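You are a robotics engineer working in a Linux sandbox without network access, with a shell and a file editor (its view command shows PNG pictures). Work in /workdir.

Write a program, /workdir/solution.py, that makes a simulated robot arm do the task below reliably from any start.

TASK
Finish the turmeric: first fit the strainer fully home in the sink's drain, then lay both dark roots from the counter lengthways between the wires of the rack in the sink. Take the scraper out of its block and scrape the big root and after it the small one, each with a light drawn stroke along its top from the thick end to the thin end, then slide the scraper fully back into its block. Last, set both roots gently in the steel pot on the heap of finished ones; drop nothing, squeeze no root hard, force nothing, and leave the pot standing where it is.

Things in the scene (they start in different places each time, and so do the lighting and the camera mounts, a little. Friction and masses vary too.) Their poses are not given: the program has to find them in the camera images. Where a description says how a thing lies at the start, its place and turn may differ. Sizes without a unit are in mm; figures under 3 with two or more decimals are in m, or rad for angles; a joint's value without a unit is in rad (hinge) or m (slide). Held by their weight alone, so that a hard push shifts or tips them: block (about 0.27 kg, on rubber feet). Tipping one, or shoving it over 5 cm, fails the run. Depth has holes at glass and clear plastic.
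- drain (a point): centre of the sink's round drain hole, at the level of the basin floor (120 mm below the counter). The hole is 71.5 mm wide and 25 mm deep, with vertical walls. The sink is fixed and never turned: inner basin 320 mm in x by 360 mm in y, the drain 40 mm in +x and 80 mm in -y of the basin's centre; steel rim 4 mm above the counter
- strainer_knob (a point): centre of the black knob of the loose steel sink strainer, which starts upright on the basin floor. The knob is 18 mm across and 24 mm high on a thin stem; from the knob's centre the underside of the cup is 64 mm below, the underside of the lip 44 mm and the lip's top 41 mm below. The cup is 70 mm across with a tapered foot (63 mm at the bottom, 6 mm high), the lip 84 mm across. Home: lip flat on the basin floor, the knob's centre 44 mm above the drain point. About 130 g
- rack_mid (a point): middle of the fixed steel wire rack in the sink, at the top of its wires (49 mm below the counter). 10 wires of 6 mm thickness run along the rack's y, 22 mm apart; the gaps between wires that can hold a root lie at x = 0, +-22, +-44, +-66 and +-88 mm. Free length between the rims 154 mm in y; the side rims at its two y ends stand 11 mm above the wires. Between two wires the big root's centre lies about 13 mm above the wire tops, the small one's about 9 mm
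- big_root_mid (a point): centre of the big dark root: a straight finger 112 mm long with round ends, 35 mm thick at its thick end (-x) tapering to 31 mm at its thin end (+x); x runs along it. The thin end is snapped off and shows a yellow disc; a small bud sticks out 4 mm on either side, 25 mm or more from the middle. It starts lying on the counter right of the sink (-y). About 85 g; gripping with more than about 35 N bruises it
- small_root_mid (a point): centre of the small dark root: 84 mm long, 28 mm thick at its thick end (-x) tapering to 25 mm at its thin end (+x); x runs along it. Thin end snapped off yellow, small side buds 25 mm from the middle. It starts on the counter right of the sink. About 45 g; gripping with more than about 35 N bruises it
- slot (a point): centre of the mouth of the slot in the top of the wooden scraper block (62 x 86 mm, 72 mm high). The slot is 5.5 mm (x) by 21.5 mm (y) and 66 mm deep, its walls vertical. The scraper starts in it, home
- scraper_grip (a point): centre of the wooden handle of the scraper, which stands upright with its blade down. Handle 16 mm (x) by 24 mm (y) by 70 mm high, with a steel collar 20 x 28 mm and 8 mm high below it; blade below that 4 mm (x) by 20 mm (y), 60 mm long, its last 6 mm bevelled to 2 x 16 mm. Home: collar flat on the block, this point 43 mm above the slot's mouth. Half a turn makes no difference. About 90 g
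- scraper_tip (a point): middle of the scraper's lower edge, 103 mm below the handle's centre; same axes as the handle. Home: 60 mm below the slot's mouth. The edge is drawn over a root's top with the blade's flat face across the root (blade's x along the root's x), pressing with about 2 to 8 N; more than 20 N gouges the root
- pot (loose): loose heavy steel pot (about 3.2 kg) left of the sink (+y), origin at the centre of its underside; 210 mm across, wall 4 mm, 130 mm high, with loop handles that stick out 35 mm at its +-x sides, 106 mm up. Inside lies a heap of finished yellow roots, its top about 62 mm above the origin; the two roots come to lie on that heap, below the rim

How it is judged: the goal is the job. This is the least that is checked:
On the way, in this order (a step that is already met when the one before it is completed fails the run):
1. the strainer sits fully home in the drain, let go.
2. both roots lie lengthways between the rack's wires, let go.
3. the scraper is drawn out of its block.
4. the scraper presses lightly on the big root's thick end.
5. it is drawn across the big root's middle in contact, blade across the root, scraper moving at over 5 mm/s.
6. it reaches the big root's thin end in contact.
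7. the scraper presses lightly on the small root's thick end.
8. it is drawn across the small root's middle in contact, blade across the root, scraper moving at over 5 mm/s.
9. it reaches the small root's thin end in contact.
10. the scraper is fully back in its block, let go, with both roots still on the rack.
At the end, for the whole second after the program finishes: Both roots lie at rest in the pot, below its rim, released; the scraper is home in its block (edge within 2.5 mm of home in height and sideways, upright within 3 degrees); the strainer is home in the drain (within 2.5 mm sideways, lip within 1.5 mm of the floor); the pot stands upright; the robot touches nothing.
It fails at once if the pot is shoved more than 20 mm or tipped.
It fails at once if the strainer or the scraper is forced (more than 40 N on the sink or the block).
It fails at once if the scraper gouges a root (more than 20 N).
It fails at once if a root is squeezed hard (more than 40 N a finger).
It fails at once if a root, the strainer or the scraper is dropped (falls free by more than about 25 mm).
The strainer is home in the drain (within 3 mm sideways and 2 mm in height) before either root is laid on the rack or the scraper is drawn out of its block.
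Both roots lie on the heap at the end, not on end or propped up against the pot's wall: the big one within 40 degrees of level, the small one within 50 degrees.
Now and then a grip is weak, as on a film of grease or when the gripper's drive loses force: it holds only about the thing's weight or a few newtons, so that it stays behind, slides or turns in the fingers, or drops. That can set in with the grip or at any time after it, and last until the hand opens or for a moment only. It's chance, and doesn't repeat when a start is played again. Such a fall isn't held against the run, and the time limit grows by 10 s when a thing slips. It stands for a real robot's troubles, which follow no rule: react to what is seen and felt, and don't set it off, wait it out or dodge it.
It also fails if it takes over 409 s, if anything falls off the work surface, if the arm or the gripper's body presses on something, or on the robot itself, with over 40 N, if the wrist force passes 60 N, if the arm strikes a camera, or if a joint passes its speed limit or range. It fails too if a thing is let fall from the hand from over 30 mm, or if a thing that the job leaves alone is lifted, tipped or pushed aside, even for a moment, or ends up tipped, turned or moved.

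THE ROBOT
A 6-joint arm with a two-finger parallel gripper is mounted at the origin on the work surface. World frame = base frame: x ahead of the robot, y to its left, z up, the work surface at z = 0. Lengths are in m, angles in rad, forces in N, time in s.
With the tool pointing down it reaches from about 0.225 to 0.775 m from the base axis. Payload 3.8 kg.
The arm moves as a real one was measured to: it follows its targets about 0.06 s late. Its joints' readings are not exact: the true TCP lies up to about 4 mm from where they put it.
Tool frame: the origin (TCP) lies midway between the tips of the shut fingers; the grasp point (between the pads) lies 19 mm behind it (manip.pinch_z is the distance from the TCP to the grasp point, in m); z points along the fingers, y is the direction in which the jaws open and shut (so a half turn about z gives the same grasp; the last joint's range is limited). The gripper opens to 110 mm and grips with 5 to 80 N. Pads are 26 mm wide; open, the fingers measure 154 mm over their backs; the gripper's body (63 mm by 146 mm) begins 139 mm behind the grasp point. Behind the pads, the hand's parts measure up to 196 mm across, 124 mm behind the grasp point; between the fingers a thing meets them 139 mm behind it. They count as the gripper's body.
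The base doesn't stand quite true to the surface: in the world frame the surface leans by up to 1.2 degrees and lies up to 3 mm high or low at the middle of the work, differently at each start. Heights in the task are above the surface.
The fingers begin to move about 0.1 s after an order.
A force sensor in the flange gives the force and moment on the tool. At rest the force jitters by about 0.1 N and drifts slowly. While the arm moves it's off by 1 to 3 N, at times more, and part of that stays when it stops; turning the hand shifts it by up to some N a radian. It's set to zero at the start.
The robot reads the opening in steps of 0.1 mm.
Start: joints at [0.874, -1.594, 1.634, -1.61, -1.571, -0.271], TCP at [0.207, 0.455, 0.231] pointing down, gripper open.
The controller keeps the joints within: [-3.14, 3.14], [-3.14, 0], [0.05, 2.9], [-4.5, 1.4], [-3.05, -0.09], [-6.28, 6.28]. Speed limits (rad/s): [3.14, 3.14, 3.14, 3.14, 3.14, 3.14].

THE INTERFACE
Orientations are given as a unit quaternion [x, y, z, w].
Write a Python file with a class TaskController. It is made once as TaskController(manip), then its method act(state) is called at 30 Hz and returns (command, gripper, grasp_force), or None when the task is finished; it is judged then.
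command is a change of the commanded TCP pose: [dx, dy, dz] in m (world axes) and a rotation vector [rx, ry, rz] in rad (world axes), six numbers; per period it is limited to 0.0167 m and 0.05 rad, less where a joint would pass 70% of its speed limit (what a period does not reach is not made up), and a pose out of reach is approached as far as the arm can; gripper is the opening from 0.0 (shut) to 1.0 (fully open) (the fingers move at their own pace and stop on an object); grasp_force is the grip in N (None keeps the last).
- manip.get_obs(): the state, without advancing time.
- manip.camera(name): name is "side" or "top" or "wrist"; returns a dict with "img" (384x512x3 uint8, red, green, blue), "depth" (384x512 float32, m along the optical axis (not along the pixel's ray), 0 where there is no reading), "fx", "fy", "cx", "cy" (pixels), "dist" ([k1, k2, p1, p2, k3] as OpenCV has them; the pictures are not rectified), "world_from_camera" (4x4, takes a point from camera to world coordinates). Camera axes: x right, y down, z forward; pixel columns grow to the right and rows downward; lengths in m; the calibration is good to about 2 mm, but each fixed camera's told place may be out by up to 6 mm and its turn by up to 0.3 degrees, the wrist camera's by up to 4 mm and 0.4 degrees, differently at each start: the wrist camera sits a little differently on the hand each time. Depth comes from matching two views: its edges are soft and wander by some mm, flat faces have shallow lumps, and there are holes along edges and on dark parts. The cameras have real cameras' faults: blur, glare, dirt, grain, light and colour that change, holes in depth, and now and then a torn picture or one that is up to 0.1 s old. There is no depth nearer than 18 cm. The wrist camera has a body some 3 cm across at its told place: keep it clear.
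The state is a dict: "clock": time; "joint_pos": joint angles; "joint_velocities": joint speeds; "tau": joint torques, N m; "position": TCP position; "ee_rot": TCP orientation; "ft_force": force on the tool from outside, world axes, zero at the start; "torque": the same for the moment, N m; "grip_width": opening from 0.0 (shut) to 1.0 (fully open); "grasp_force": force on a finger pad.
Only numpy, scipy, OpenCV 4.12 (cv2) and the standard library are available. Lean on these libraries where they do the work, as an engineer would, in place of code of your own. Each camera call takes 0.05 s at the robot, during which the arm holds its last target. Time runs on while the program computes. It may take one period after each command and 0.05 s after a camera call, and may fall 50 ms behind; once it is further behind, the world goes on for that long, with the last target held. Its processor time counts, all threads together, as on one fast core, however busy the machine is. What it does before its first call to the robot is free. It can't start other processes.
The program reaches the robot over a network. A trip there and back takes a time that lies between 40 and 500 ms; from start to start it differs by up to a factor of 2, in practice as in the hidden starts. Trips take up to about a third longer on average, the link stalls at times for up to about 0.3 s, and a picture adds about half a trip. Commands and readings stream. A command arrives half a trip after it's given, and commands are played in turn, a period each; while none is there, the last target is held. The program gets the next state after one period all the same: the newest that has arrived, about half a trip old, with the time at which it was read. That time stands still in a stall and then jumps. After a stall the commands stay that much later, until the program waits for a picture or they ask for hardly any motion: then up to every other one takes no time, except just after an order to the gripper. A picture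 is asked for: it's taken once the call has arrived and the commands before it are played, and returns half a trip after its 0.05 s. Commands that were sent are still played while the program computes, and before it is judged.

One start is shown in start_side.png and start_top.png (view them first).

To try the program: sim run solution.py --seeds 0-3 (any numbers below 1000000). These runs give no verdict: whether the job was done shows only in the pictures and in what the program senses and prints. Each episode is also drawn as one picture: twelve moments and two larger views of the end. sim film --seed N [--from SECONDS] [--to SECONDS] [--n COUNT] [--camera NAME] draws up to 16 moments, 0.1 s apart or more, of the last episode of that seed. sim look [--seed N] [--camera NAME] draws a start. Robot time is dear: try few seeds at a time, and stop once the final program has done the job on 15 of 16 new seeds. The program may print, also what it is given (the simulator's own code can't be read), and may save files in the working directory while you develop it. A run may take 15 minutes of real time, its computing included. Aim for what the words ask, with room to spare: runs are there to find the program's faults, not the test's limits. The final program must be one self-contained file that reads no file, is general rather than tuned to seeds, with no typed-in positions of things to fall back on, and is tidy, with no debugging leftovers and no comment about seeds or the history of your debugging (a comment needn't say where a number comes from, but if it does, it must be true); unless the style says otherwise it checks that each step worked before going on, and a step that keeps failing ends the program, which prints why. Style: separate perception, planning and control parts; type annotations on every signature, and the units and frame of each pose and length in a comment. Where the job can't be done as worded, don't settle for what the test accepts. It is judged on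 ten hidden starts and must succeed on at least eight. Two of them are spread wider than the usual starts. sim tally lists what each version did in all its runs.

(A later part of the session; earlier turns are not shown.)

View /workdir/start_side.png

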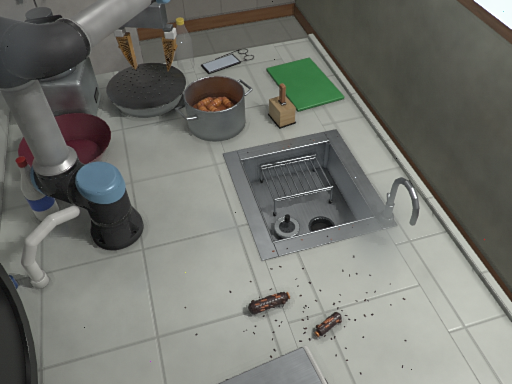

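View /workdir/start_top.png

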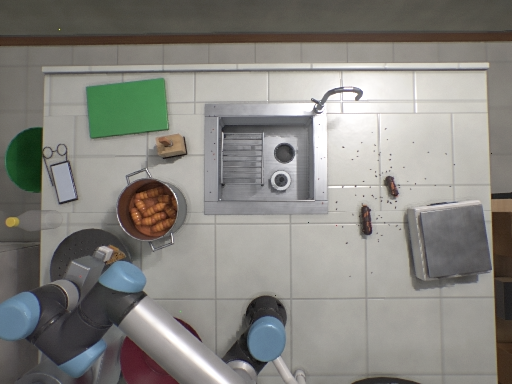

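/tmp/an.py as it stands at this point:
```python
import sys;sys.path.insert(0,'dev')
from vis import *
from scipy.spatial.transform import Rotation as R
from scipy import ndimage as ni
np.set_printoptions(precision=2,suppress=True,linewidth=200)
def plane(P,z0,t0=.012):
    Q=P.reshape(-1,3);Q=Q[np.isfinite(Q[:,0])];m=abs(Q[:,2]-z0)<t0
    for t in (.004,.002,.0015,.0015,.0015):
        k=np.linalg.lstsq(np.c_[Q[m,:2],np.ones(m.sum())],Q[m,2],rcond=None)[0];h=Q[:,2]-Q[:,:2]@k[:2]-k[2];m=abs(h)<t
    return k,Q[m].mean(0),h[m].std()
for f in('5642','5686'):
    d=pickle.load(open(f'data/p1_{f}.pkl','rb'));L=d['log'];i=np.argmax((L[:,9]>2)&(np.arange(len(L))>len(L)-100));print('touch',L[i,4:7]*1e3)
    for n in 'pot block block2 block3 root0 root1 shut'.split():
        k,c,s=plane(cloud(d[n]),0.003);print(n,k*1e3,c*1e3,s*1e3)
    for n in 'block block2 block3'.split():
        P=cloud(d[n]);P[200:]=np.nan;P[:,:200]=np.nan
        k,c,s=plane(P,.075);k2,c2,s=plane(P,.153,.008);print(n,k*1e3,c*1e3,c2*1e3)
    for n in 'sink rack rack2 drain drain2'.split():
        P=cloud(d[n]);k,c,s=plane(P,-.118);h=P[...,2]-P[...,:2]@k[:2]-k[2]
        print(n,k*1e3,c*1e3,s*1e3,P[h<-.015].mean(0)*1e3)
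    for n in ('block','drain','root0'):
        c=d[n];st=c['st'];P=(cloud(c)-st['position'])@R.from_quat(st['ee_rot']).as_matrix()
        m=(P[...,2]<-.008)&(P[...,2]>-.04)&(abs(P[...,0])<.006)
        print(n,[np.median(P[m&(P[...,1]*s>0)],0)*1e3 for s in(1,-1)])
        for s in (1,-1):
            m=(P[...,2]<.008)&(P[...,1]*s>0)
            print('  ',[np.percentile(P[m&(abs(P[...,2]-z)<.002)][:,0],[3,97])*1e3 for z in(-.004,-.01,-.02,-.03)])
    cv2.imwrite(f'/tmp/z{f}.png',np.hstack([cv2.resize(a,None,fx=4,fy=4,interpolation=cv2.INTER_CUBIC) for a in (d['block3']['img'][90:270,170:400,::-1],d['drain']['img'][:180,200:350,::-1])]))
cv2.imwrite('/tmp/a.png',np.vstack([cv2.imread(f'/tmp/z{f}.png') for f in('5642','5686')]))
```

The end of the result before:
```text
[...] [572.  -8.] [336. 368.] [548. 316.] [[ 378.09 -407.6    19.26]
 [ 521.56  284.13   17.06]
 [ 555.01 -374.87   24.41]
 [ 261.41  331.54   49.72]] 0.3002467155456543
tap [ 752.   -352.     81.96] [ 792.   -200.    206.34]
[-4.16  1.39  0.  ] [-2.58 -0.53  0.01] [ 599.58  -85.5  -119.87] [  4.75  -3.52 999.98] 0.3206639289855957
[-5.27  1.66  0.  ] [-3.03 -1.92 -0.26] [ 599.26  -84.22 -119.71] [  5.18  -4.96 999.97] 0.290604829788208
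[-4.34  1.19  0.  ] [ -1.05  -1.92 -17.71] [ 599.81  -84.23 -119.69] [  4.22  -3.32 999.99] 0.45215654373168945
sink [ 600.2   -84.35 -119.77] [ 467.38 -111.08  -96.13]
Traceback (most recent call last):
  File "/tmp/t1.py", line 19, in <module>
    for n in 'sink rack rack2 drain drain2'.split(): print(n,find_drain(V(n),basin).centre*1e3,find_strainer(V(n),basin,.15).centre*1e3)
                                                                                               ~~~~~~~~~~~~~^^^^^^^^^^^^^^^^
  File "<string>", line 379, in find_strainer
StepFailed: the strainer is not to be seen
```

```bash
cd /workdir; cat > src/c_planning.py <<'E'
# ======================================================================================
# Planning
# ======================================================================================

REACH = (0.24, 0.76)  # m from the base axis, tool pointing down
RACK_GAPS = {BIG: -0.044, SMALL: 0.044}  # m along x from the rack's middle


@dataclass
class Grasp:
    tcp: Array  # m, counter frame
    yaw: float  # rad
    opening: float  # m between the pads on the way in


def nearest_turn(yaw: float, to: float) -> float:
    """Of the yaws that differ from this one by half turns, the one nearest another (rad)."""
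    return to + (yaw - to + np.pi / 2) % np.pi - np.pi / 2


def within_reach(point: Array) -> Array:
    """The nearest point (m) that the arm can reach."""
    radius = np.hypot(*point[:2])
    return at_height(point[:2] * np.clip(radius, *REACH) / radius, point[2])


def intrusion(obstacles: Array, tcp: Array, yaw: float, opening: float) -> int:
    """How many obstacle points (n, 3; m) the hand would meet coming straight down to a pose (m, rad)."""
    offset = obstacles - tcp
    ahead, aside, above = offset @ heading(yaw), abs(offset @ heading(yaw + np.pi / 2)), offset[:, 2]
    fingers = ((above > -0.001) & (abs(ahead) < PAD_WIDTH / 2 + 0.003) & (aside > opening / 2 - 0.002)
               & (aside < opening / 2 + 0.005 + 0.25 * np.minimum(above, 0.1)))
    body = (above > 0.115) & (abs(ahead) < 0.045) & (aside < 0.11)
    camera = (above > 0.18) & (abs(ahead - 0.073) < 0.035) & (aside < 0.055)
    return int((fingers | body | camera).sum())


def plan_root_grasp(root: Root, obstacles: Array) -> Grasp:
    """A grasp across the root's middle that keeps clear of obstacle points (n, 3; m)."""
    obstacles = obstacles[np.linalg.norm(obstacles[:, :2] - root.centre[:2], axis=1) < 0.14]
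    tips = root.centre - 0.62 * root.kind.radius * UP
    obstacles = obstacles[(obstacles[:, 2] > tips[2]) & (root.distance(obstacles) > 0.005)]
    yaw = nearest_turn(root.yaw, 0.0)
    options = [Grasp(tips + along * root.axis, turn, 2 * root.kind.radius + spare)
               for along in (-0.001, -0.006, 0.005) for spare in (0.024, 0.016, 0.010)
               for turn in (yaw, yaw - np.copysign(np.pi, yaw))]
    return min(options, key=lambda g: max(intrusion(obstacles, g.tcp, g.yaw, g.opening), 2))


def plan_bed(chart: HeightMap, pot: Array, kind: RootKind) -> tuple[Array, float]:
    """A low, level bed on the heap in a pot (x, y in m): where the root's centre will first
    come to bear (m) and the root's heading (rad)."""
    heights = cv2.medianBlur(chart.points[..., 2].astype(np.float32), 3)
    reach = int(kind.radius / chart.cell)
    out = chart.cell * np.hypot(*np.mgrid[-reach:reach + 1, -reach:reach + 1])
    resting = ndimage.grey_dilation(heights, footprint=out < kind.radius,
                                    structure=np.sqrt(np.maximum(kind.radius ** 2 - out ** 2, 0)))

    def read(layer: Array, places: Array) -> Array:
        index = np.rint((places - chart.points[0, 0, :2]) / chart.cell).astype(int)
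        return layer[index[..., 0], index[..., 1]]

    centres = pot + np.mgrid[-0.044:0.045:0.004, -0.044:0.045:0.004].reshape(2, -1).T
    best = (np.inf, np.zeros(3), 0.0)
    for yaw in np.arange(-np.pi / 2, np.pi / 2, np.pi / 12):
        along, across = heading(yaw)[:2], heading(yaw + np.pi / 2)[:2]
        spine = centres[:, None] + np.linspace(*kind.span, 14)[:, None] * along
        pads = centres[:, None] + np.array([a * along + side * (kind.radius + b) * across for side in (-1, 1)
                                            for a in (-0.012, 0, 0.012) for b in (0.002, 0.007, 0.012)])
        bed = read(resting, spine)
        top = bed.max(1)
        sag = top - np.minimum(bed[:, :5].max(1), bed[:, -5:].max(1))
        pinched = np.maximum(read(heights, pads).max(1) - (top - 0.62 * kind.radius - 0.003), 0)
        wall = np.maximum(np.linalg.norm(spine - pot, axis=-1).max(1) + kind.radius,
                          np.linalg.norm(pads - pot, axis=-1).max(1) + 0.018)
        cost = top + 2 * sag + 3 * pinched + 10 * np.maximum(wall - (POT_RADIUS - 0.022), 0)
        i = cost.argmin()
        if cost[i] < best[0]:
            best = (cost[i], at_height(centres[i], top[i]), float(yaw))
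    return best[1], best[2]


E
cat > src/d_control.py <<'E'
# ======================================================================================
# Control
# ======================================================================================


class Slipped(StepFailed):
    """The thing in the hand is no longer held."""


class Arm:
    """Motions, the gripper and the cameras. Its generators yield one command per period.

    Readings arrive up to half a second late and contact is stiff, so each motion into contact
    is steered from the position that was read together with the force, never from the clock.
    """

    def __init__(self, manip: Any, state: dict) -> None:
        self.manip = manip
        self.states: deque[dict] = deque([state], maxlen=30)
        self.frame = np.eye(4)  # world from counter, m
        self.sent = rigid(Rotation.from_quat(state["ee_rot"]), state["position"])  # world from tool, m
        self.yaw = float(np.arctan2(-self.sent[1, 0], -self.sent[0, 0]))  # rad, not wrapped
        self.told_mount = np.linalg.inv(self.sent) @ manip.camera("wrist")["world_from_camera"]  # tool from camera, m
        self.mount_fix = np.eye(4)  # correction of told_mount, m, tool frame
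        self.opening = MAX_OPENING  # m, ordered
        self.squeeze = 20.0  # N, ordered
        self.held_width: Optional[float] = None  # m, while a thing is held

    @property
    def tcp(self) -> Array:
        """Commanded TCP, m."""
        return transformed(np.linalg.inv(self.frame), self.sent[:3, 3])

    @property
    def width(self) -> float:
        """Measured opening, m."""
        return self.states[-1]["grip_width"] * MAX_OPENING

    def mean(self, key: str, count: int) -> Array:
        return np.mean([state[key] for state in list(self.states)[-count:]], axis=0)

    def measured(self, count: int = 1) -> Array:
        """Measured TCP (m), averaged over the last readings."""
        return transformed(np.linalg.inv(self.frame), self.mean("position", count))

    def force(self, count: int = 2) -> Array:
        """Force on the tool (N, counter axes), averaged over the last readings."""
        return self.mean("ft_force", count) @ self.frame[:3, :3]

    def step(self, tcp: Array, yaw: float) -> Steps:
        """Command a pose (m, rad) for one period."""
        if self.held_width is not None and self.width < self.held_width - 0.005:
            self.held_width = None
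            raise Slipped("it slipped from the fingers")
        target = self.frame @ rigid(Rotation.from_euler("ZY", (yaw, np.pi)), tcp)
        turn = Rotation.from_matrix(target[:3, :3] @ self.sent[:3, :3].T).as_rotvec()
        command = np.r_[target[:3, 3] - self.sent[:3, 3], turn]
        self.sent, self.yaw = target, yaw
        yield command

    def wait(self, seconds: float) -> Steps:
        for _ in range(round(seconds / PERIOD)):
            yield from self.step(self.tcp, self.yaw)

    def wait_for(self, done: Callable[[], bool], seconds: float) -> Steps:
        """Hold still until a condition is met; returns whether it was within the time."""
        for _ in range(round(seconds / PERIOD)):
            if done():
                return True
            yield from self.step(self.tcp, self.yaw)
        return False

    def move(self, tcp: Array, yaw: Optional[float] = None, speed: float = 0.35) -> Steps:
        """Move smoothly in a straight line to a pose (m, rad), at most at a speed in m/s."""
        start, start_yaw = self.tcp, self.yaw
        turn = 0.0 if yaw is None else yaw - start_yaw
        length = np.linalg.norm(tcp - start)
        seconds = max(1.57 * length / speed, 2.2 * np.sqrt(length), 1.2 * abs(turn), np.sqrt(abs(turn)))
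        for phase in np.linspace(0, np.pi, int(seconds / PERIOD) + 2)[1:]:
            share = (1 - np.cos(phase)) / 2
            yield from self.step(start + share * (tcp - start), start_yaw + share * turn)

    def travel(self, tcp: Array, yaw: float, clear_z: float) -> Steps:
        """Go to a pose (m, rad), moving sideways only at or above a height in m."""
        if self.tcp[2] < clear_z:
            yield from self.move(at_height(self.tcp, clear_z))
        yield from self.move(at_height(tcp, max(tcp[2], clear_z)), yaw)
        if tcp[2] < clear_z:
            yield from self.move(tcp, speed=0.2)

    def settle(self) -> Steps:
        """Wait for the readings to show the arm at rest at its target; returns the force there, N."""
        yield from self.wait_for(lambda: np.linalg.norm(self.measured() - self.tcp) < 0.0003
                                 and abs(self.mean("joint_velocities", 2)).max() < 0.006, 1.5)
        yield from self.wait(0.3)
        return self.force(6)

    def creep(self, z: float, rest: Array, limit: float, lead: float, give: float = 0.0) -> Steps:
        """Go down to height z (m) unless the upward force rises by `limit` over `rest` (N) first;
        returns whether it did. The target leads the measured height by at most `lead` (m), which
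        bounds the force whatever the delay, and yields to sideways force by `give` (m/N)."""
        while True:
            push, measured, target = self.force() - rest, self.measured(2), self.tcp
            if push[2] > limit:
                yield from self.step(at_height(target, measured[2]), self.yaw)
                return True
            if measured[2] < z + 0.0003:
                return False
            target[2] += min(0.0, max(0.25 * (measured[2] - lead - target[2]), z - target[2]))
            sideways = np.linalg.norm(push[:2])
            if give and sideways > 1.5:
                target[:2] += 0.25 * (measured[:2] + give * push[:2] - target[:2])
            yield from self.step(target, self.yaw)

    def set_opening(self, opening: float) -> None:
        """Order an opening in m; whatever was held is let go."""
        self.opening, self.held_width = min(opening, MAX_OPENING), None

    def release(self, spare: float) -> Steps:
        """Open the fingers by this much (m) and wait until they have."""
        self.set_opening(self.width + spare)
        yield from self.wait_for(lambda: self.width > self.opening - 0.003, 2.0)

    def grip(self, squeeze: float, width: float) -> Steps:
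        """Shut the fingers with a force (N) on a thing of about this width (m)."""
        before = self.opening
        self.opening, self.squeeze = 0.0, squeeze

        def stopped() -> bool:
            recent = [s for s in self.states if s["clock"] > self.states[-1]["clock"] - 0.2]
            return (self.width < before - 0.003 and recent[-1]["clock"] - recent[0]["clock"] > 0.12
                    and np.ptp([s["grip_width"] for s in recent]) * MAX_OPENING < 0.00025)

        yield from self.wait(0.3)
        yield from self.wait_for(stopped, 3.0)
        if abs(self.width - width) > 0.007:
            raise StepFailed(f"the fingers shut to {self.width * 1000:.0f} mm, not {width * 1000:.0f} mm")
        self.held_width = self.width

    def look(self) -> Steps:
        """Let the arm come to rest; returns the wrist camera's View."""
        yield from self.wait(0.3)
        shot = self.manip.camera("wrist")
        tool = np.linalg.inv(self.frame) @ shot["world_from_camera"] @ np.linalg.inv(self.told_mount)
        return View(shot, tool @ self.mount_fix @ self.told_mount, tool)

    def overview(self, camera: str = "top") -> View:
        """A fixed camera's View."""
        shot = self.manip.camera(camera)
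        return View(shot, np.linalg.inv(self.frame) @ shot["world_from_camera"])

    def draw(self, end: Array, rest: Array, press: float, speed: float) -> Steps:
        """From light contact, draw the tool to a TCP (m) at a speed (m/s), following the surface so as to
        press with `press` over `rest` (N). Returns rows of (share of the way, force in N)."""
        stiffness = 12000.0  # N/m, tool against root
        start = self.tcp
        length = np.linalg.norm((end - start)[:2])
        slope = (end - start) / length
        drawn, lift, record = 0.0, 0.0, []
        for tick in range(round((length / speed + 4.0) / PERIOD)):
            push, measured = self.force(3)[2] - rest[2], self.measured(3)
            reached = (measured - start)[:2] @ slope[:2]
            record.append((reached / length, push))
            if reached > length - 0.0005:
                break
            wanted = measured[2] - (start + reached * slope)[2] + (push - press) / stiffness - press / 36000
            lift += np.clip(0.25 * (wanted - lift), -0.00006, 0.0003)
            drawn = min(length, drawn + speed * PERIOD * np.clip((tick * PERIOD - 1.0) / 0.5, 0, 1))
            yield from self.step(start + drawn * slope + lift * UP, self.yaw)
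        return np.array(record)


E
cat > src/e_job.py <<'E'
# ======================================================================================
# The job
# ======================================================================================

ATTEMPTS = 4
ROOT_SQUEEZE, KNOB_SQUEEZE, HANDLE_SQUEEZE = 20.0, 30.0, 50.0  # N
TIPS_OVER_BLOCK = 0.018  # m, finger tips above the slot's mouth when they hold the scraper at home
BLADE_REACH = TIPS_OVER_BLOCK + BLADE_LENGTH  # m, from the TCP down to the scraper's edge
OVER_ALL_Z = 0.20  # m, a TCP height that clears the pot and the standing scraper


class Job:
    """The steps of the task, each checked before the next begins."""

    def __init__(self, arm: Arm) -> None:
        self.arm = arm
        self.racked: dict[RootKind, Root] = {}

    def run(self) -> Steps:
        yield from self.attempt("survey the counter", self.survey)
        yield from self.attempt("measure the sink", self.measure_sink)
        yield from self.attempt("seat the strainer", self.seat_strainer)
        yield from self.attempt("gauge the finger tips", self.gauge_tips)
        for kind in (BIG, SMALL):
            yield from self.attempt(f"lay the {kind.name} on the rack", self.rack_root, kind)
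        yield from self.attempt("take the scraper", self.take_scraper)
        for kind in (BIG, SMALL):
            yield from self.attempt(f"scrape the {kind.name}", self.scrape, kind)
        yield from self.attempt("put the scraper back", self.return_scraper)
        for kind in (BIG, SMALL):
            yield from self.attempt(f"set the {kind.name} in the pot", self.pot_root, kind)
        yield from self.arm.settle()

    def attempt(self, what: str, action: Callable[..., Steps], *args: Any) -> Steps:
        """Carry out a step, trying again when it fails."""
        for _ in range(ATTEMPTS):
            try:
                yield from action(*args)
                print(f"{self.arm.states[-1]['clock']:6.1f} s  done: {what}")
                return
            except StepFailed as failure:
                print(f"{self.arm.states[-1]['clock']:6.1f} s  failed to {what}: {failure}")
        raise StepFailed(f"could not {what} in {ATTEMPTS} attempts")

    def survey(self) -> Steps:
        arm = self.arm
        yield from arm.wait(0.1)
        arm.frame = arm.frame @ find_counter(arm.overview())
        view = arm.overview()
        chart = work_map(view)
        self.basin = find_basin(chart)
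        self.pot = find_pot(chart, self.basin)
        self.block = find_block(chart, self.basin, self.pot)
        self.spots = [p for p in spot_roots(view, chart) if p[1] < self.basin[1] - BASIN_SIZE[1] / 2]
        cloud = view.cloud
        self.tall = cloud[(cloud[:, 2] > 0.06) & (cloud[:, 2] < 0.35) & (cloud[:, 0] > 0.15)]

    def measure_sink(self) -> Steps:
        arm = self.arm
        arm.set_opening(0.0)
        yield from arm.travel(at_height(self.basin + (0.0, 0.06), 0.06), np.pi / 2, OVER_ALL_Z)
        over_rack = yield from arm.look()
        between = at_height(self.basin + DRAIN_OFFSET - (0.06, 0.0), 0.03)
        views = []
        for yaw in (np.pi / 2, -np.pi / 2):
            yield from arm.move(between, yaw)
            views.append((yield from arm.look()))
        fix, drain = calibrate_wrist(views, self.basin)
        dbg("fix", fix[:3, 3] * 1e3, Rotation.from_matrix(fix[:3, :3]).as_rotvec() * 1e3, drain.centre * 1e3, drain.normal * 1e3)
        arm.mount_fix = fix @ arm.mount_fix
        level = level_frame(drain.normal, drain.centre - FLOOR_Z * drain.normal)
        arm.frame = arm.frame @ level
        self.drain = transformed(np.linalg.inv(level), drain.centre)
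        rack = find_rack(over_rack, self.basin)
        self.rack = transformed(np.linalg.inv(level) @ over_rack.tool @ fix @ np.linalg.inv(over_rack.tool), rack.point)
        self.basin = self.drain[:2] - DRAIN_OFFSET
        dbg("rack", (self.rack - self.drain) * 1e3)

    def seat_strainer(self) -> Steps:
        arm = self.arm
        lip = find_strainer((yield from arm.look()), self.basin, 0.15)
        arm.set_opening(0.05)
        tips_over_lip = KNOB_OVER_LIP - arm.manip.pinch_z
        grasp = lip.centre + tips_over_lip * UP
        yield from arm.travel(grasp, arm.yaw, -0.02)
        yield from arm.grip(KNOB_SQUEEZE, KNOB_WIDTH)
        yield from arm.move(grasp + 0.008 * UP)
        yield from arm.move(at_height(self.drain, arm.tcp[2]), speed=0.12)
        held = measure_lip((yield from arm.look()), arm.tcp - tips_over_lip * UP)
        dbg("held lip", (held.centre - arm.tcp) * 1e3, held.normal * 1e3)
        home_z = FLOOR_Z + LIP_THICKNESS + arm.tcp[2] - held.centre[2]
        yield from arm.move(at_height(self.drain, home_z + CUP_DEPTH + 0.001))
        rest = yield from arm.settle()
        for z, lead in ((home_z + 0.012, 0.0015), (home_z + 0.002, 0.004), (home_z - 0.004, 0.0007)):
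            if (yield from arm.creep(z, rest, 6.0, lead, give=0.0001)):
                break
        dbg("seated", (arm.tcp - at_height(self.drain, home_z)) * 1e3)
        yield from arm.release(0.03)
        yield from arm.move(at_height(arm.tcp, -0.03))
        arm.set_opening(MAX_OPENING)
        yield from arm.move(at_height(arm.tcp, 0.02) - 0.02 * heading(arm.yaw))
        view = yield from arm.look()
        lip = measure_lip(view, self.drain + LIP_THICKNESS * UP)
        proud = lip.centre[2] - on_plane(floor_plane(view, self.basin), lip.centre[:2])[2] - LIP_THICKNESS
        dbg("home lip", (lip.centre - self.drain) * 1e3, lip.normal * 1e3, proud * 1e3)
        if proud > 0.0015 or np.linalg.norm((lip.centre - self.drain)[:2]) > 0.004:
            raise StepFailed("the strainer is not home")

    def gauge_tips(self) -> Steps:
        """Touch the counter lightly to learn how high the finger tips really are in the wrist camera's view."""
        arm = self.arm
        arm.set_opening(0.0)
        place = self.basin - (BASIN_SIZE[0] / 2 + 0.08, 0.1)
        yield from arm.travel(at_height(place, 0.04), arm.yaw, 0.04)
        cloud = (yield from arm.look()).cloud
        seen = np.median(cloud[np.linalg.norm(cloud[:, :2] - place - 0.025 * heading(arm.yaw)[:2], axis=1) < 0.02, 2])
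        yield from arm.move(at_height(place, seen + 0.005))
        rest = yield from arm.settle()
        if not (yield from arm.creep(seen - 0.008, rest, 1.5, 0.0009)):
            raise StepFailed("the counter was not felt")
        error = arm.tcp[2] - seen
        dbg("gauge", seen * 1e3, error * 1e3)
        arm.mount_fix[2, 3] -= error
        arm.frame[:3, 3] += error * arm.frame[:3, 2]
        yield from arm.move(at_height(place, 0.06))

    def look_for(self, kind: RootKind, place: Array, yaw: float) -> Steps:
        arm = self.arm
        arm.set_opening(MAX_OPENING)
        yield from arm.travel(within_reach(place - 0.04 * heading(yaw) + 0.075 * UP), yaw, 0.04)
        view = yield from arm.look()
        roots = find_roots(view, place, 0.08)
        for r in roots:
            dbg("root", r.kind.name, r.centre * 1e3, r.axis, r.misfit * 1e3, r.sureness)
        return next((r for r in roots if r.kind == kind and np.linalg.norm((r.centre - place)[:2]) < 0.04), None), view

    def pick_root(self, root: Root, view: View) -> Steps:
        arm = self.arm
        grasp = plan_root_grasp(root, np.r_[view.cloud, self.tall])
        arm.set_opening(grasp.opening)
        yield from arm.travel(grasp.tcp, grasp.yaw, root.centre[2] + 0.05)
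        yield from arm.grip(ROOT_SQUEEZE, 2 * root.kind.radius)
        return root.centre[2] - grasp.tcp[2]

    def set_down(self, tcp: Array, above: float) -> Steps:
        arm = self.arm
        rest = yield from arm.settle()
        if not (yield from arm.creep(tcp[2] - 0.012, rest, 1.2, 0.0009)):
            raise StepFailed("nothing was felt under the root")
        dbg("set down", (arm.tcp - tcp) * 1e3)
        yield from arm.release(0.014)

    def rack_root(self, kind: RootKind) -> Steps:
        arm = self.arm
        for i, place in enumerate(self.spots):
            root, view = yield from self.look_for(kind, place, 0.0)
            if root:
                del self.spots[i]
                break
        else:
            raise StepFailed("it is not to be seen")
        rise = yield from self.pick_root(root, view)
        bed = self.rack + (RACK_GAPS[kind], 0.0, kind.rack_rise)
        yield from arm.travel(bed + (0.004 - rise) * UP, np.pi / 2, 0.06)
        yield from arm.look()
        yield from self.set_down(bed - rise * UP, 0.004)
        root, view = yield from self.look_for(kind, bed, np.pi / 2)
        if not root:
            raise StepFailed("it is not on the rack")
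        dbg("racked", (root.centre - bed) * 1e3)
        self.racked[kind] = root

    def take_scraper(self) -> Steps:
        arm = self.arm
        arm.set_opening(MAX_OPENING)
        yield from arm.travel(at_height(self.block, OVER_ALL_Z), np.pi / 2, OVER_ALL_Z)
        slot = find_slot((yield from arm.look()), self.block)
        dbg("slot", slot.point * 1e3, slot.yaw)
        yaw = nearest_turn(slot.yaw, arm.yaw)
        yield from arm.move(at_height(slot.point, 0.17), yaw)
        self.slot = slot = find_slot((yield from arm.look()), slot.point)
        dbg("slot", slot.point * 1e3, slot.yaw)
        slot.yaw = nearest_turn(slot.yaw, arm.yaw)
        arm.set_opening(0.04)
        yield from arm.travel(slot.point + TIPS_OVER_BLOCK * UP, slot.yaw, 0.17)
        yield from arm.grip(HANDLE_SQUEEZE, HANDLE_THICKNESS)
        yield from arm.look()
        yield from arm.move(slot.point + (BLADE_REACH + 0.02) * UP, speed=0.05)
        yield from arm.look()

    def scrape(self, kind: RootKind) -> Steps:
        arm, root = self.arm, self.racked[kind]
        start, end = (root.crest(along) + BLADE_REACH * UP for along in kind.span)
        yield from arm.travel(start + 0.004 * UP, nearest_turn(0.0, 0.0), arm.tcp[2])
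        yield from arm.look()
        rest = yield from arm.settle()
        if not (yield from arm.creep(start[2] - 0.006, rest, 1.5, 0.0005)):
            raise StepFailed("the root was not felt")
        dbg("touch", (arm.tcp - start) * 1e3)
        record = yield from arm.draw(arm.tcp + end - start, rest, 4.5, 0.010)
        dbg("stroke", record[::8, 1], (arm.tcp - end) * 1e3)
        yield from arm.move(arm.tcp + 0.025 * UP)

    def return_scraper(self) -> Steps:
        arm, slot = self.arm, self.slot
        mouth = slot.point + BLADE_REACH * UP
        yield from arm.travel(mouth + 0.02 * UP, slot.yaw, mouth[2] + 0.02)
        yield from arm.look()
        yield from arm.move(mouth + 0.002 * UP)
        rest = yield from arm.settle()
        home_z = mouth[2] - BLADE_LENGTH
        for z, lead in ((mouth[2] - 0.008, 0.001), (home_z + 0.003, 0.008), (home_z - 0.004, 0.0007)):
            if (yield from arm.creep(z, rest, 4.0, lead)):
                break
        dbg("home", (arm.tcp[2] - home_z) * 1e3)
        yield from arm.release(0.03)
        yield from arm.move(at_height(arm.tcp, 0.17))
        arm.set_opening(MAX_OPENING)
        yield from arm.move(at_height(arm.tcp, OVER_ALL_Z))
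        slot = find_slot((yield from arm.look()), slot.point)
        dbg("slot", slot.point * 1e3, slot.yaw)

    def pot_root(self, kind: RootKind) -> Steps:
        arm = self.arm
        arm.set_opening(MAX_OPENING)
        yield from arm.travel(at_height(self.pot, OVER_ALL_Z) - 0.04 * heading(arm.yaw), arm.yaw, OVER_ALL_Z)
        view = yield from arm.look()
        self.pot = measure_pot(view, self.pot)
        bed, yaw = plan_bed(view.height_map(self.pot, 0.11, 0.002), self.pot, kind)
        dbg("bed", (bed - at_height(self.pot, 0)) * 1e3, yaw)
        yield from arm.move(at_height(self.racked[kind].centre, OVER_ALL_Z), np.pi / 2)
        root, view = yield from self.look_for(kind, self.racked[kind].centre, np.pi / 2)
        if not root:
            raise StepFailed("it is not to be seen")
        rise = yield from self.pick_root(root, view)
        yield from arm.travel(bed + (0.005 - rise) * UP, nearest_turn(yaw, arm.yaw), OVER_ALL_Z)
        yield from arm.look()
        yield from self.set_down(bed - rise * UP, 0.005)
        yield from arm.move(at_height(arm.tcp, OVER_ALL_Z))
        arm.set_opening(MAX_OPENING)
        yield from arm.move(at_height(self.pot, OVER_ALL_Z) - 0.04 * heading(arm.yaw))
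        yield from arm.look()


class TaskController:
    def __init__(self, manip: Any) -> None:
        self.arm = Arm(manip, manip.get_obs())
        self.steps = Job(self.arm).run()

    def act(self, state: dict) -> Optional[tuple[Array, float, float]]:
        """One period: the pose change (m, rad; world axes), the opening (0 to 1) and the grip (N)."""
        self.arm.states.append(state)
        try:
            command = next(self.steps)
        except StopIteration:
            return None
        except StepFailed as failure:
            print(f"Giving up: {failure}")
            return None
        return command, self.arm.opening / MAX_OPENING, self.arm.squeeze
E
cat > src/z_dev.py <<'E'


import pickle, os, traceback, time
np.set_printoptions(precision=2, suppress=True, linewidth=220)
_D = {"shots": [], "log": []}
def dbg(*a):
    print("   ", f"{_D['log'][-1][0]:.1f}", *[round(float(x), 3) if isinstance(x, (float, np.floating)) else x for x in a])
_vi = View.__init__
def _vinit(self, shot, pose, tool=None):
    _D["shots"].append((_D["log"][-1][0] if _D["log"] else 0, shot, pose, tool))
    _vi(self, shot, pose, tool)
View.__init__ = _vinit
_TC = TaskController
class TaskController(_TC):
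    def act(self, st):
        a = self.arm
        _D["log"].append(np.r_[st["clock"], a.tcp, transformed(np.linalg.inv(a.frame), st["position"]), st["ft_force"], st["torque"], st["grip_width"] * 110, st["grasp_force"], a.opening * 1e3, a.squeeze, a.held_width is not None])
        try:
            out = super().act(st)
            if out is not None and "inject" in globals():
                out = inject(self, st, out)
        except Exception:
            print(traceback.format_exc()); out = None
        if out is None or (st["clock"] > 400 and "saved" not in _D):
            _D["saved"] = 1
            L = np.array(_D["log"]); held = L[:, 17] > 0
            lab, n = ndimage.label(held)
            for i in range(1, n + 1):
                s = L[lab == i]; print(f"    hold {s[0,0]:.1f}-{s[-1,0]:.1f} width {s[0,13]:.1f} [{s[:,13].min():.1f},{s[:,13].max():.1f}] force {s[0,14]:.1f} [{s[:,14].min():.1f}@{s[s[:,14].argmin(),0]:.1f},{s[:,14].max():.1f}]")
            name = f"data/r_{int(abs(_D['shots'][0][1]['world_from_camera'][:3,3].sum())*1e6)%100000}.pkl"
            print("saved", name); pickle.dump({"shots": _D["shots"], "log": L}, open(name, "wb"))
        return out
E
cat > build.sh <<'E'
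cat src/[a-e]_*.py src/z_dev.py > dev/run.py
cat src/[a-e]_*.py | grep -v '^ *dbg(' > solution.py
E
sh build.sh; time sim run dev/run.py --seeds 1-2
```

```text
seed 1: ran (61.6 s, 0.42 s of it while the program computed)
  peaks (forces smoothed over 0.04 s; joint_speed as a share of its limit): {'wrist_N': 8.2, 'joint_speed': 0.54}
  printed:
       0.5 s  done: survey the counter
        11.9 fix [-3.13 -2.57  0.  ] [ 1.48 -1.6  -0.  ] [ 609.74  -87.24 -123.39] [   0.94    1.62 1000.  ]
        11.9 rack [-45.07 167.93  70.83]
      11.9 s  done: measure the sink
        17.5 held lip [ -0.64  -1.14 -22.95] [ -3.45  13.57 999.9 ]
        25.8 seated [0.27 0.13 0.32]
        27.8 home lip [-0.18 -0.05  3.93] [  -0.38    1.03 1000.  ] 0.486
      27.8 s  done: seat the strainer
        36.6 gauge -1.919 -1.825
      37.2 s  done: gauge the finger tips
        39.4 root small root [ 334.53 -378.68   13.05] [ 0.55 -0.84 -0.  ] 0.721 3.339
        41.3 root big root [ 527.71 -351.05   17.24] [-0.02 -1.   -0.01] 0.721 4.155
        52.4 set down [ 0.   -0.   -0.28]
      54.5 s  failed to lay the big root on the rack: it is not on the rack
        57.6 root small root [ 334.31 -378.22   13.24] [ 0.55 -0.83 -0.  ] 0.745 3.524
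      57.6 s  failed to lay the big root on the rack: it is not to be seen
        58.6 root small root [ 334.71 -378.37   13.16] [ 0.55 -0.83 -0.  ] 0.778 3.62
      58.6 s  failed to lay the big root on the rack: it is not to be seen
        59.5 root small root [ 334.4  -378.27   13.18] [ 0.55 -0.83 -0.  ] 0.694 3.6
      59.5 s  failed to lay the big root on the rack: it is not to be seen
    Giving up: could not lay the big root on the rack in 4 attempts
        hold 15.4-25.8 width 14.9 [14.9,14.9] force 30.0 [30.0@25.5,30.0]
        hold 45.1-52.4 width 31.0 [31.0,31.0] force 19.9 [19.9@48.0,19.9]
    saved data/r_1215.pkl
seed 2: ran (54.73 s, 0.46 s of it while the program computed)
  peaks (forces smoothed over 0.04 s; joint_speed as a share of its limit): {'wrist_N': 8.72, 'joint_speed': 0.52}
  printed:
       0.3 s  done: survey the counter
        11.1 fix [-4.35  0.97  0.  ] [-2.83 -0.19 -0.  ] [ 599.71  -85.28 -119.59] [  5.53  -2.78 999.98]
        11.1 rack [-78.09 174.35  70.83]
      11.1 s  done: measure the sink
        16.5 held lip [  0.18  -3.39 -22.82] [  -1.62    1.21 1000.  ]
        23.2 seated [0.05 0.14 0.34]
        25.1 home lip [-0.3  -0.15  3.88] [  -0.4    -0.72 1000.  ] 0.578
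      25.1 s  done: seat the strainer
        32.5 gauge -2.205 -1.268
      33.1 s  done: gauge the finger tips
        35.3 root small root [ 350.2  -542.31   73.39] [-0.99 -0.13  0.05] 2.387 3.01
        35.3 root small root [ 370.4  -405.7    13.71] [-0.72 -0.69 -0.01] 0.684 3.522
        36.9 root big root [ 550.69 -372.95   17.52] [ 0.91  0.42 -0.01] 0.745 3.593
        46.4 set down [-0.   -0.   -0.83]
      48.4 s  failed to lay the big root on the rack: it is not on the rack
        51.3 root small root [ 349.87 -542.69   73.49] [-0.99 -0.14  0.04] 2.324 3.033
        51.3 root small root [ 370.84 -405.46   13.69] [-0.72 -0.69 -0.01] 0.759 3.372
      51.3 s  failed to lay the big root on the rack: it is not to be seen
        52.1 root small root [ 370.78 -405.64   13.61] [-0.73 -0.69 -0.01] 0.682 3.346
      52.1 s  failed to lay the big root on the rack: it is not to be seen
        52.9 root small root [ 350.36 -542.64   73.32] [-0.99 -0.12  0.05] 2.806 3.0
        52.9 root small root [ 370.66 -405.59   13.74] [-0.72 -0.69 -0.  ] 0.691 3.278
      52.9 s  failed to lay the big root on the rack: it is not to be seen
    Giving up: could not lay the big root on the rack in 4 attempts
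        hold 14.3-23.2 width 14.9 [14.9,14.9] force 30.0 [30.0@23.0,30.0]
        hold 39.4-46.4 width 31.0 [31.0,31.0] force 19.9 [19.9@46.4,19.9]
    saved data/r_91277.pkl
seed 1 drawn, picture: /workdir/pics/film_5_1.png
seed 2 drawn, picture: /workdir/pics/film_5_2.png
2 run

real	1m28.294s
user	0m0.032s
sys	0m0.008s
```

```bash
cd /workdir; cat > dev/lib.py <<'E'
import pickle,sys,time,warnings
warnings.filterwarnings('ignore')
exec(open('/workdir/solution.py').read())
np.set_printoptions(precision=2,suppress=True,linewidth=220)
def load(n):
    d=pickle.load(open(f'/workdir/data/r_{n}.pkl','rb')); return d['shots'],d['log']
def at(S,t):
    s=min(S,key=lambda s:abs(s[0]-t)); return View(*s[1:])
def hcol(z,lo,hi):
    o=cv2.applyColorMap(np.clip((np.nan_to_num(z)-lo)/(hi-lo)*255,0,255).astype(np.uint8),cv2.COLORMAP_TURBO); o[np.isnan(z)]=0; return o
def sheet(items,f='/tmp/a.png'):
    cols=[np.vstack([v.image[...,::-1].astype(np.uint8),hcol(v.points[...,2],lo,hi)]) for v,lo,hi in items]
    cv2.imwrite(f,np.hstack(cols))
def show(L,t0,t1,k=3):
    s=L[(L[:,0]>t0)&(L[:,0]<t1)][::k].copy(); s[:,1:7]*=1e3
    with np.printoptions(threshold=100000): print(s[:,:16])
E
python3 -c "
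exec(open('dev/lib.py').read())
S,L=load(91277);S1,L1=load(1215)
sheet([(at(S,16.5),-.15,0),(at(S,42),-.12,0),(at(S,48.4),-.12,0),(at(S1,54.5),-.12,0)])
show(L,16.5,24,5);show(L,45,47,3)
"
```

View /tmp/a.png

```text
Traceback (most recent call last):
  File "<string>", line 2, in <module>
    exec(open('dev/lib.py').read())
    ~~~~^^^^^^^^^^^^^^^^^^^^^^^^^^^
  File "<string>", line 3, in <module>
    S,L=load(91277);S1,L1=load(1215)
  File "<string>", line 940
    return next((r for r in roots if r.kind == kind and np.linalg.norm((r.centre - place)[:2]) < 0.04), None), view
    ^^^^^^
IndentationError: expected an indented block after 'for' statement on line 939
```

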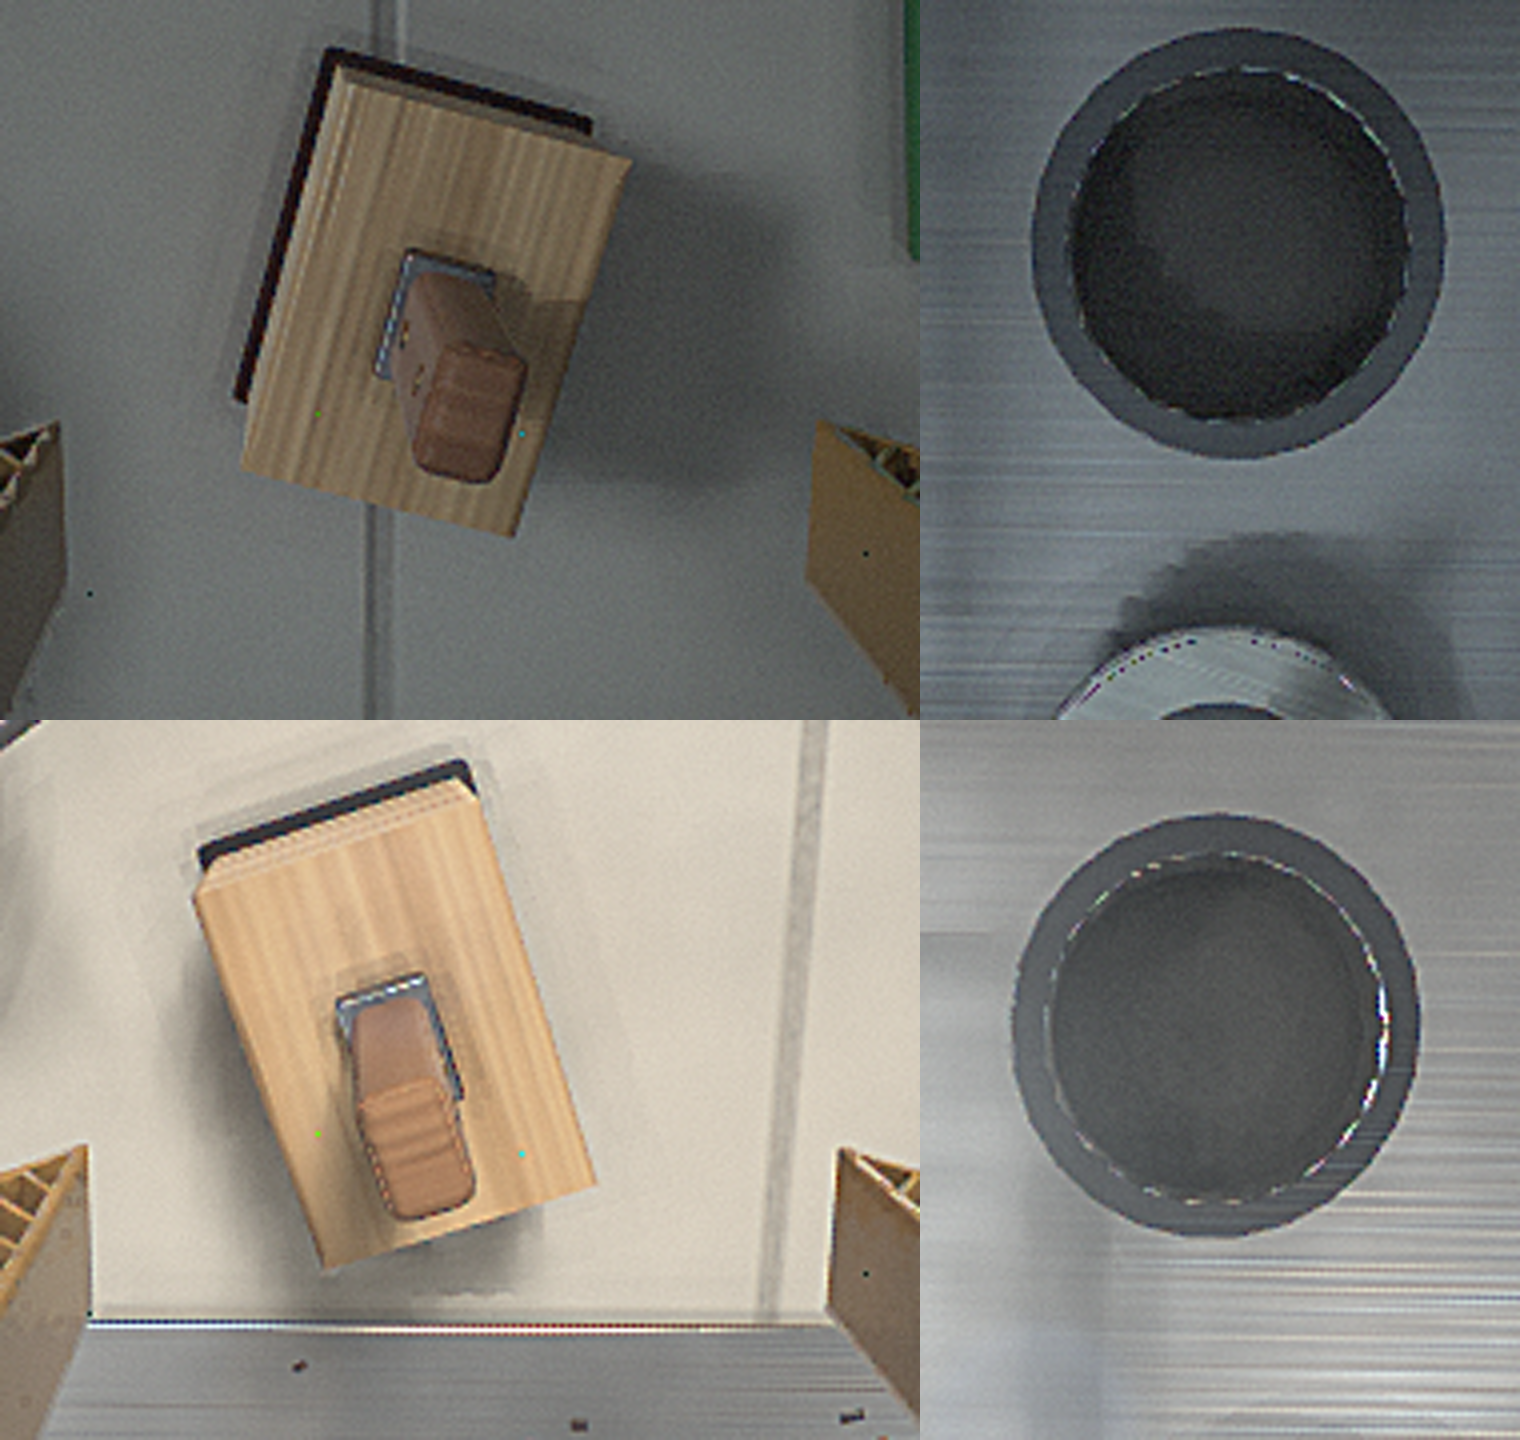

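```bash
cd /workdir; sed -i "s#^exec(open('/workdir/solution.py').read())#import glob;exec(''.join(open(f).read() for f in sorted(glob.glob('/workdir/src/[a-d]_*.py'))));dbg=print#" dev/lib.py; python3 -c "
exec(open('dev/lib.py').read())
S,L=load(91277);S1,L1=load(1215)
sheet([(at(S,16.5),-.15,0),(at(S,42),-.12,0),(at(S,48.4),-.12,0),(at(S1,54.5),-.12,0)])
show(L,16.5,24,6);show(L,45,47,4)
"
```

View /tmp/a.png

```text
[[ 16.53 600.36 -85.61 -66.67 600.3  -85.56 -66.8   -2.8    0.73  -1.3   -0.03  -0.07   0.01  14.87  30.     0.  ]
 [ 17.24 600.36 -85.61 -73.18 600.26 -85.55 -66.79  -3.19   0.5   -1.51  -0.03  -0.03   0.    14.87  30.     0.  ]
 [ 17.45 600.36 -85.61 -73.18 600.35 -85.6  -71.24  -2.61   0.86  -2.17  -0.04  -0.03   0.    14.87  30.     0.  ]
 [ 17.65 600.36 -85.61 -73.18 600.23 -85.57 -73.35  -2.47   0.35  -1.19  -0.03  -0.03   0.    14.87  30.     0.  ]
 [ 17.85 600.36 -85.61 -73.18 600.24 -85.55 -73.31  -2.57   0.36  -1.35  -0.04  -0.04   0.01  14.87  30.     0.  ]
 [ 18.05 600.36 -85.61 -74.12 600.25 -85.55 -73.31  -2.69   0.71  -1.23  -0.03  -0.03   0.01  14.87  30.     0.  ]
 [ 18.24 600.36 -85.61 -74.68 600.3  -85.58 -73.55  -2.28   0.95  -0.88  -0.05  -0.04  -0.    14.87  30.     0.  ]
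 [ 18.45 600.36 -85.61 -75.56 600.24 -85.55 -74.71  -2.73   0.78  -1.11  -0.04  -0.03   0.    14.87  30.     0.  ]
 [ 18.65 600.36 -85.61 -76.25 600.26 -85.55 -75.29  -2.81   0.93  -0.97  -0.04  -0.04   0.01  14.87  30.     0.  ]
 [ 18.84 600.36 -85.61 -77.02 600.25 -85.56 -76.13  -2.6    0.8   -1.3   -0.04  -0.03   0.01  14.87  30.     0.  ]
 [ 18.97 600.36 -85.61 -77.7  600.25 -85.56 -76.46  -2.72   1.25  -1.16  -0.04  -0.03   0.    14.87  30.     0.  ]
 [ 19.25 600.36 -85.61 -78.31 600.25 -85.56 -77.3   -3.06   1.05  -1.15  -0.04  -0.03   0.01  14.87  30.     0.  ]
 [ 19.45 600.36 -85.61 -78.8  600.24 -85.55 -77.84  -2.59   0.93  -1.14  -0.04  -0.04   0.01  14.87  30.     0.  ]
 [ 19.64 600.36 -85.61 -79.46 600.25 -85.55 -78.57  -3.02   0.97  -1.44  -0.04  -0.02   0.01  14.87  30.     0.  ]
 [ 19.85 600.36 -85.61 -80.24 600.25 -85.54 -79.3   -2.99   0.49  -1.27  -0.04  -0.03   0.01  14.87  30.     0.  ]
 [ 20.02 600.36 -85.61 -80.94 600.31 -85.53 -79.9   -2.44   1.13  -0.89   0.06  -0.16   0.01  14.87  30.     0.  ]
 [ 20.24 600.36 -85.61 -81.66 600.36 -85.52 -80.68  -2.57   1.05  -1.38   0.09  -0.23   0.01  14.87  30.     0.  ]
 [ 20.45 600.36 -85.61 -82.18 600.35 -85.5  -81.41  -2.48   1.08  -1.13   0.1   -0.25   0.01  14.87  30.     0.  ]
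 [ 20.64 600.36 -85.61 -83.12 600.37 -85.52 -82.09  -2.2    0.97  -1.22   0.11  -0.27  -0.    14.87  30.     0.  ]
 [ 20.84 600.36 -85.61 -85.67 600.36 -85.5  -82.25  -2.17   0.81  -1.28   0.11  -0.25  -0.    14.87  30.     0.  ]
 [ 21.05 600.36 -85.61 -87.04 600.36 -85.48 -85.05  -1.96   1.74  -0.86   0.11  -0.35   0.01  14.87  30.     0.  ]
 [ 21.23 600.42 -85.47 -89.2  600.4  -85.51 -86.11  -2.43   1.67  -0.94   0.12  -0.27   0.    14.87  30.     0.  ]
 [ 21.44 600.42 -85.47 -90.82 600.41 -85.38 -88.4   -2.09   0.83  -1.44   0.06  -0.29   0.01  14.87  30.     0.  ]
 [ 21.64 600.42 -85.47 -92.18 600.43 -85.4  -89.99  -1.99   0.87  -0.88   0.06  -0.27  -0.    14.87  30.     0.  ]
 [ 21.83 600.42 -85.47 -92.18 600.43 -85.39 -91.86  -1.6    0.48  -1.26   0.05  -0.33  -0.01  14.87  30.     0.  ]
 [ 22.05 600.42 -85.47 -92.74 600.43 -85.39 -92.24  -1.63   0.35  -1.25   0.05  -0.32   0.    14.87  30.     0.  ]
 [ 22.25 600.42 -85.47 -92.92 600.44 -85.4  -92.53  -2.     0.5   -0.88   0.06  -0.3    0.    14.87  30.     0.  ]
 [ 22.44 600.42 -85.47 -93.36 600.46 -85.4  -92.88  -2.05   0.03  -1.05   0.06  -0.31  -0.    14.87  30.     0.  ]
 [ 22.64 600.42 -85.47 -93.63 600.44 -85.4  -93.19  -2.06   0.5   -0.61   0.06  -0.31  -0.    14.87  30.     0.  ]
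 [ 22.85 600.42 -85.47 -94.01 600.42 -85.39 -93.58  -1.96   0.43  -0.92   0.06  -0.31  -0.    14.87  30.     0.  ]
 [ 23.05 600.42 -85.47 -94.29 600.54 -85.34 -93.8   -2.38   1.5    1.59   0.32  -0.27  -0.01  14.87  30.     0.  ]
 [ 23.23 600.42 -85.47 -93.84 600.65 -85.35 -93.87  -4.17   2.13   6.48   0.51   0.46  -0.01  14.87  30.    44.87]
 [ 23.44 600.42 -85.47 -93.84 600.76 -85.36 -93.91  -5.19   2.12   9.03   0.6    0.63   0.    14.87  30.    44.87]
 [ 23.64 600.42 -85.47 -93.84 600.46 -85.46 -93.8   -2.94   0.35   0.19  -0.04  -0.04   0.    35.48   0.    44.87]
 [ 23.85 600.42 -85.47 -85.51 600.42 -85.45 -93.84  -3.02   0.07   0.35  -0.03  -0.04   0.    44.7    0.    44.87]]
[[ 45.02 478.27  88.74 -45.01 478.22  88.74 -44.4   -0.51   0.64  -0.53  -0.04   0.    -0.01  31.03  19.9    0.  ]
 [ 45.14 478.27  88.74 -45.28 478.19  88.76 -44.71   0.03   0.51  -0.57  -0.03   0.    -0.01  31.03  19.9    0.  ]
 [ 45.29 478.27  88.74 -45.59 478.22  88.77 -45.02   0.05   0.81  -0.78  -0.03   0.    -0.01  31.03  19.9    0.  ]
 [ 45.42 478.27  88.74 -45.88 478.2   88.76 -45.27   0.09   0.56  -0.6   -0.04   0.    -0.01  31.03  19.9    0.  ]
 [ 45.49 478.27  88.74 -46.15 478.2   88.76 -45.44   0.19   0.73  -0.76  -0.03  -0.    -0.01  31.03  19.9    0.  ]
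 [ 45.69 478.27  88.74 -46.38 478.2   88.76 -45.88   0.05   0.45  -0.56  -0.04  -0.    -0.    31.03  19.9    0.  ]
 [ 45.83 478.27  88.74 -46.7  478.21  88.75 -46.14  -0.04   0.42  -0.63  -0.04   0.    -0.01  31.03  19.9    0.  ]
 [ 45.96 478.27  88.74 -47.   478.2   88.75 -46.41   0.15   0.72  -0.62  -0.04   0.    -0.01  31.03  19.9    0.  ]
 [ 46.09 478.27  88.74 -47.27 478.22  88.76 -46.71   0.13   0.33  -0.73  -0.04   0.    -0.    31.03  19.9    0.  ]
 [ 46.21 478.27  88.74 -47.56 478.19  88.76 -46.98   0.54   0.53  -0.65  -0.04   0.     0.    31.03  19.9    0.  ]
 [ 46.36 478.27  88.74 -47.85 478.24  88.74 -47.25   0.1    0.49   0.94   0.01   0.11  -0.03  31.03  19.89   0.  ]
 [ 46.48 478.27  88.74 -47.22 478.36  88.78 -47.38  -1.11   1.07   4.23   0.1    0.45  -0.1   31.03  19.89  45.03]
 [ 46.62 478.27  88.74 -47.22 478.47  88.79 -47.48  -1.7    1.42   5.95   0.18   0.55  -0.15  31.03  19.92  45.03]
 [ 46.76 478.27  88.74 -47.22 478.3   88.75 -47.19   0.05   0.78   0.2   -0.04   0.01  -0.01  35.81   0.    45.03]
 [ 46.88 478.27  88.74 -45.09 478.28  88.76 -47.21   0.22   0.37   0.02  -0.05  -0.    -0.    44.27   0.   110.  ]
 [ 46.99 478.27  88.74 -29.24 478.28  88.75 -47.21   0.1    0.66   0.05  -0.03   0.    -0.01  44.92   0.   110.  ]]
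```

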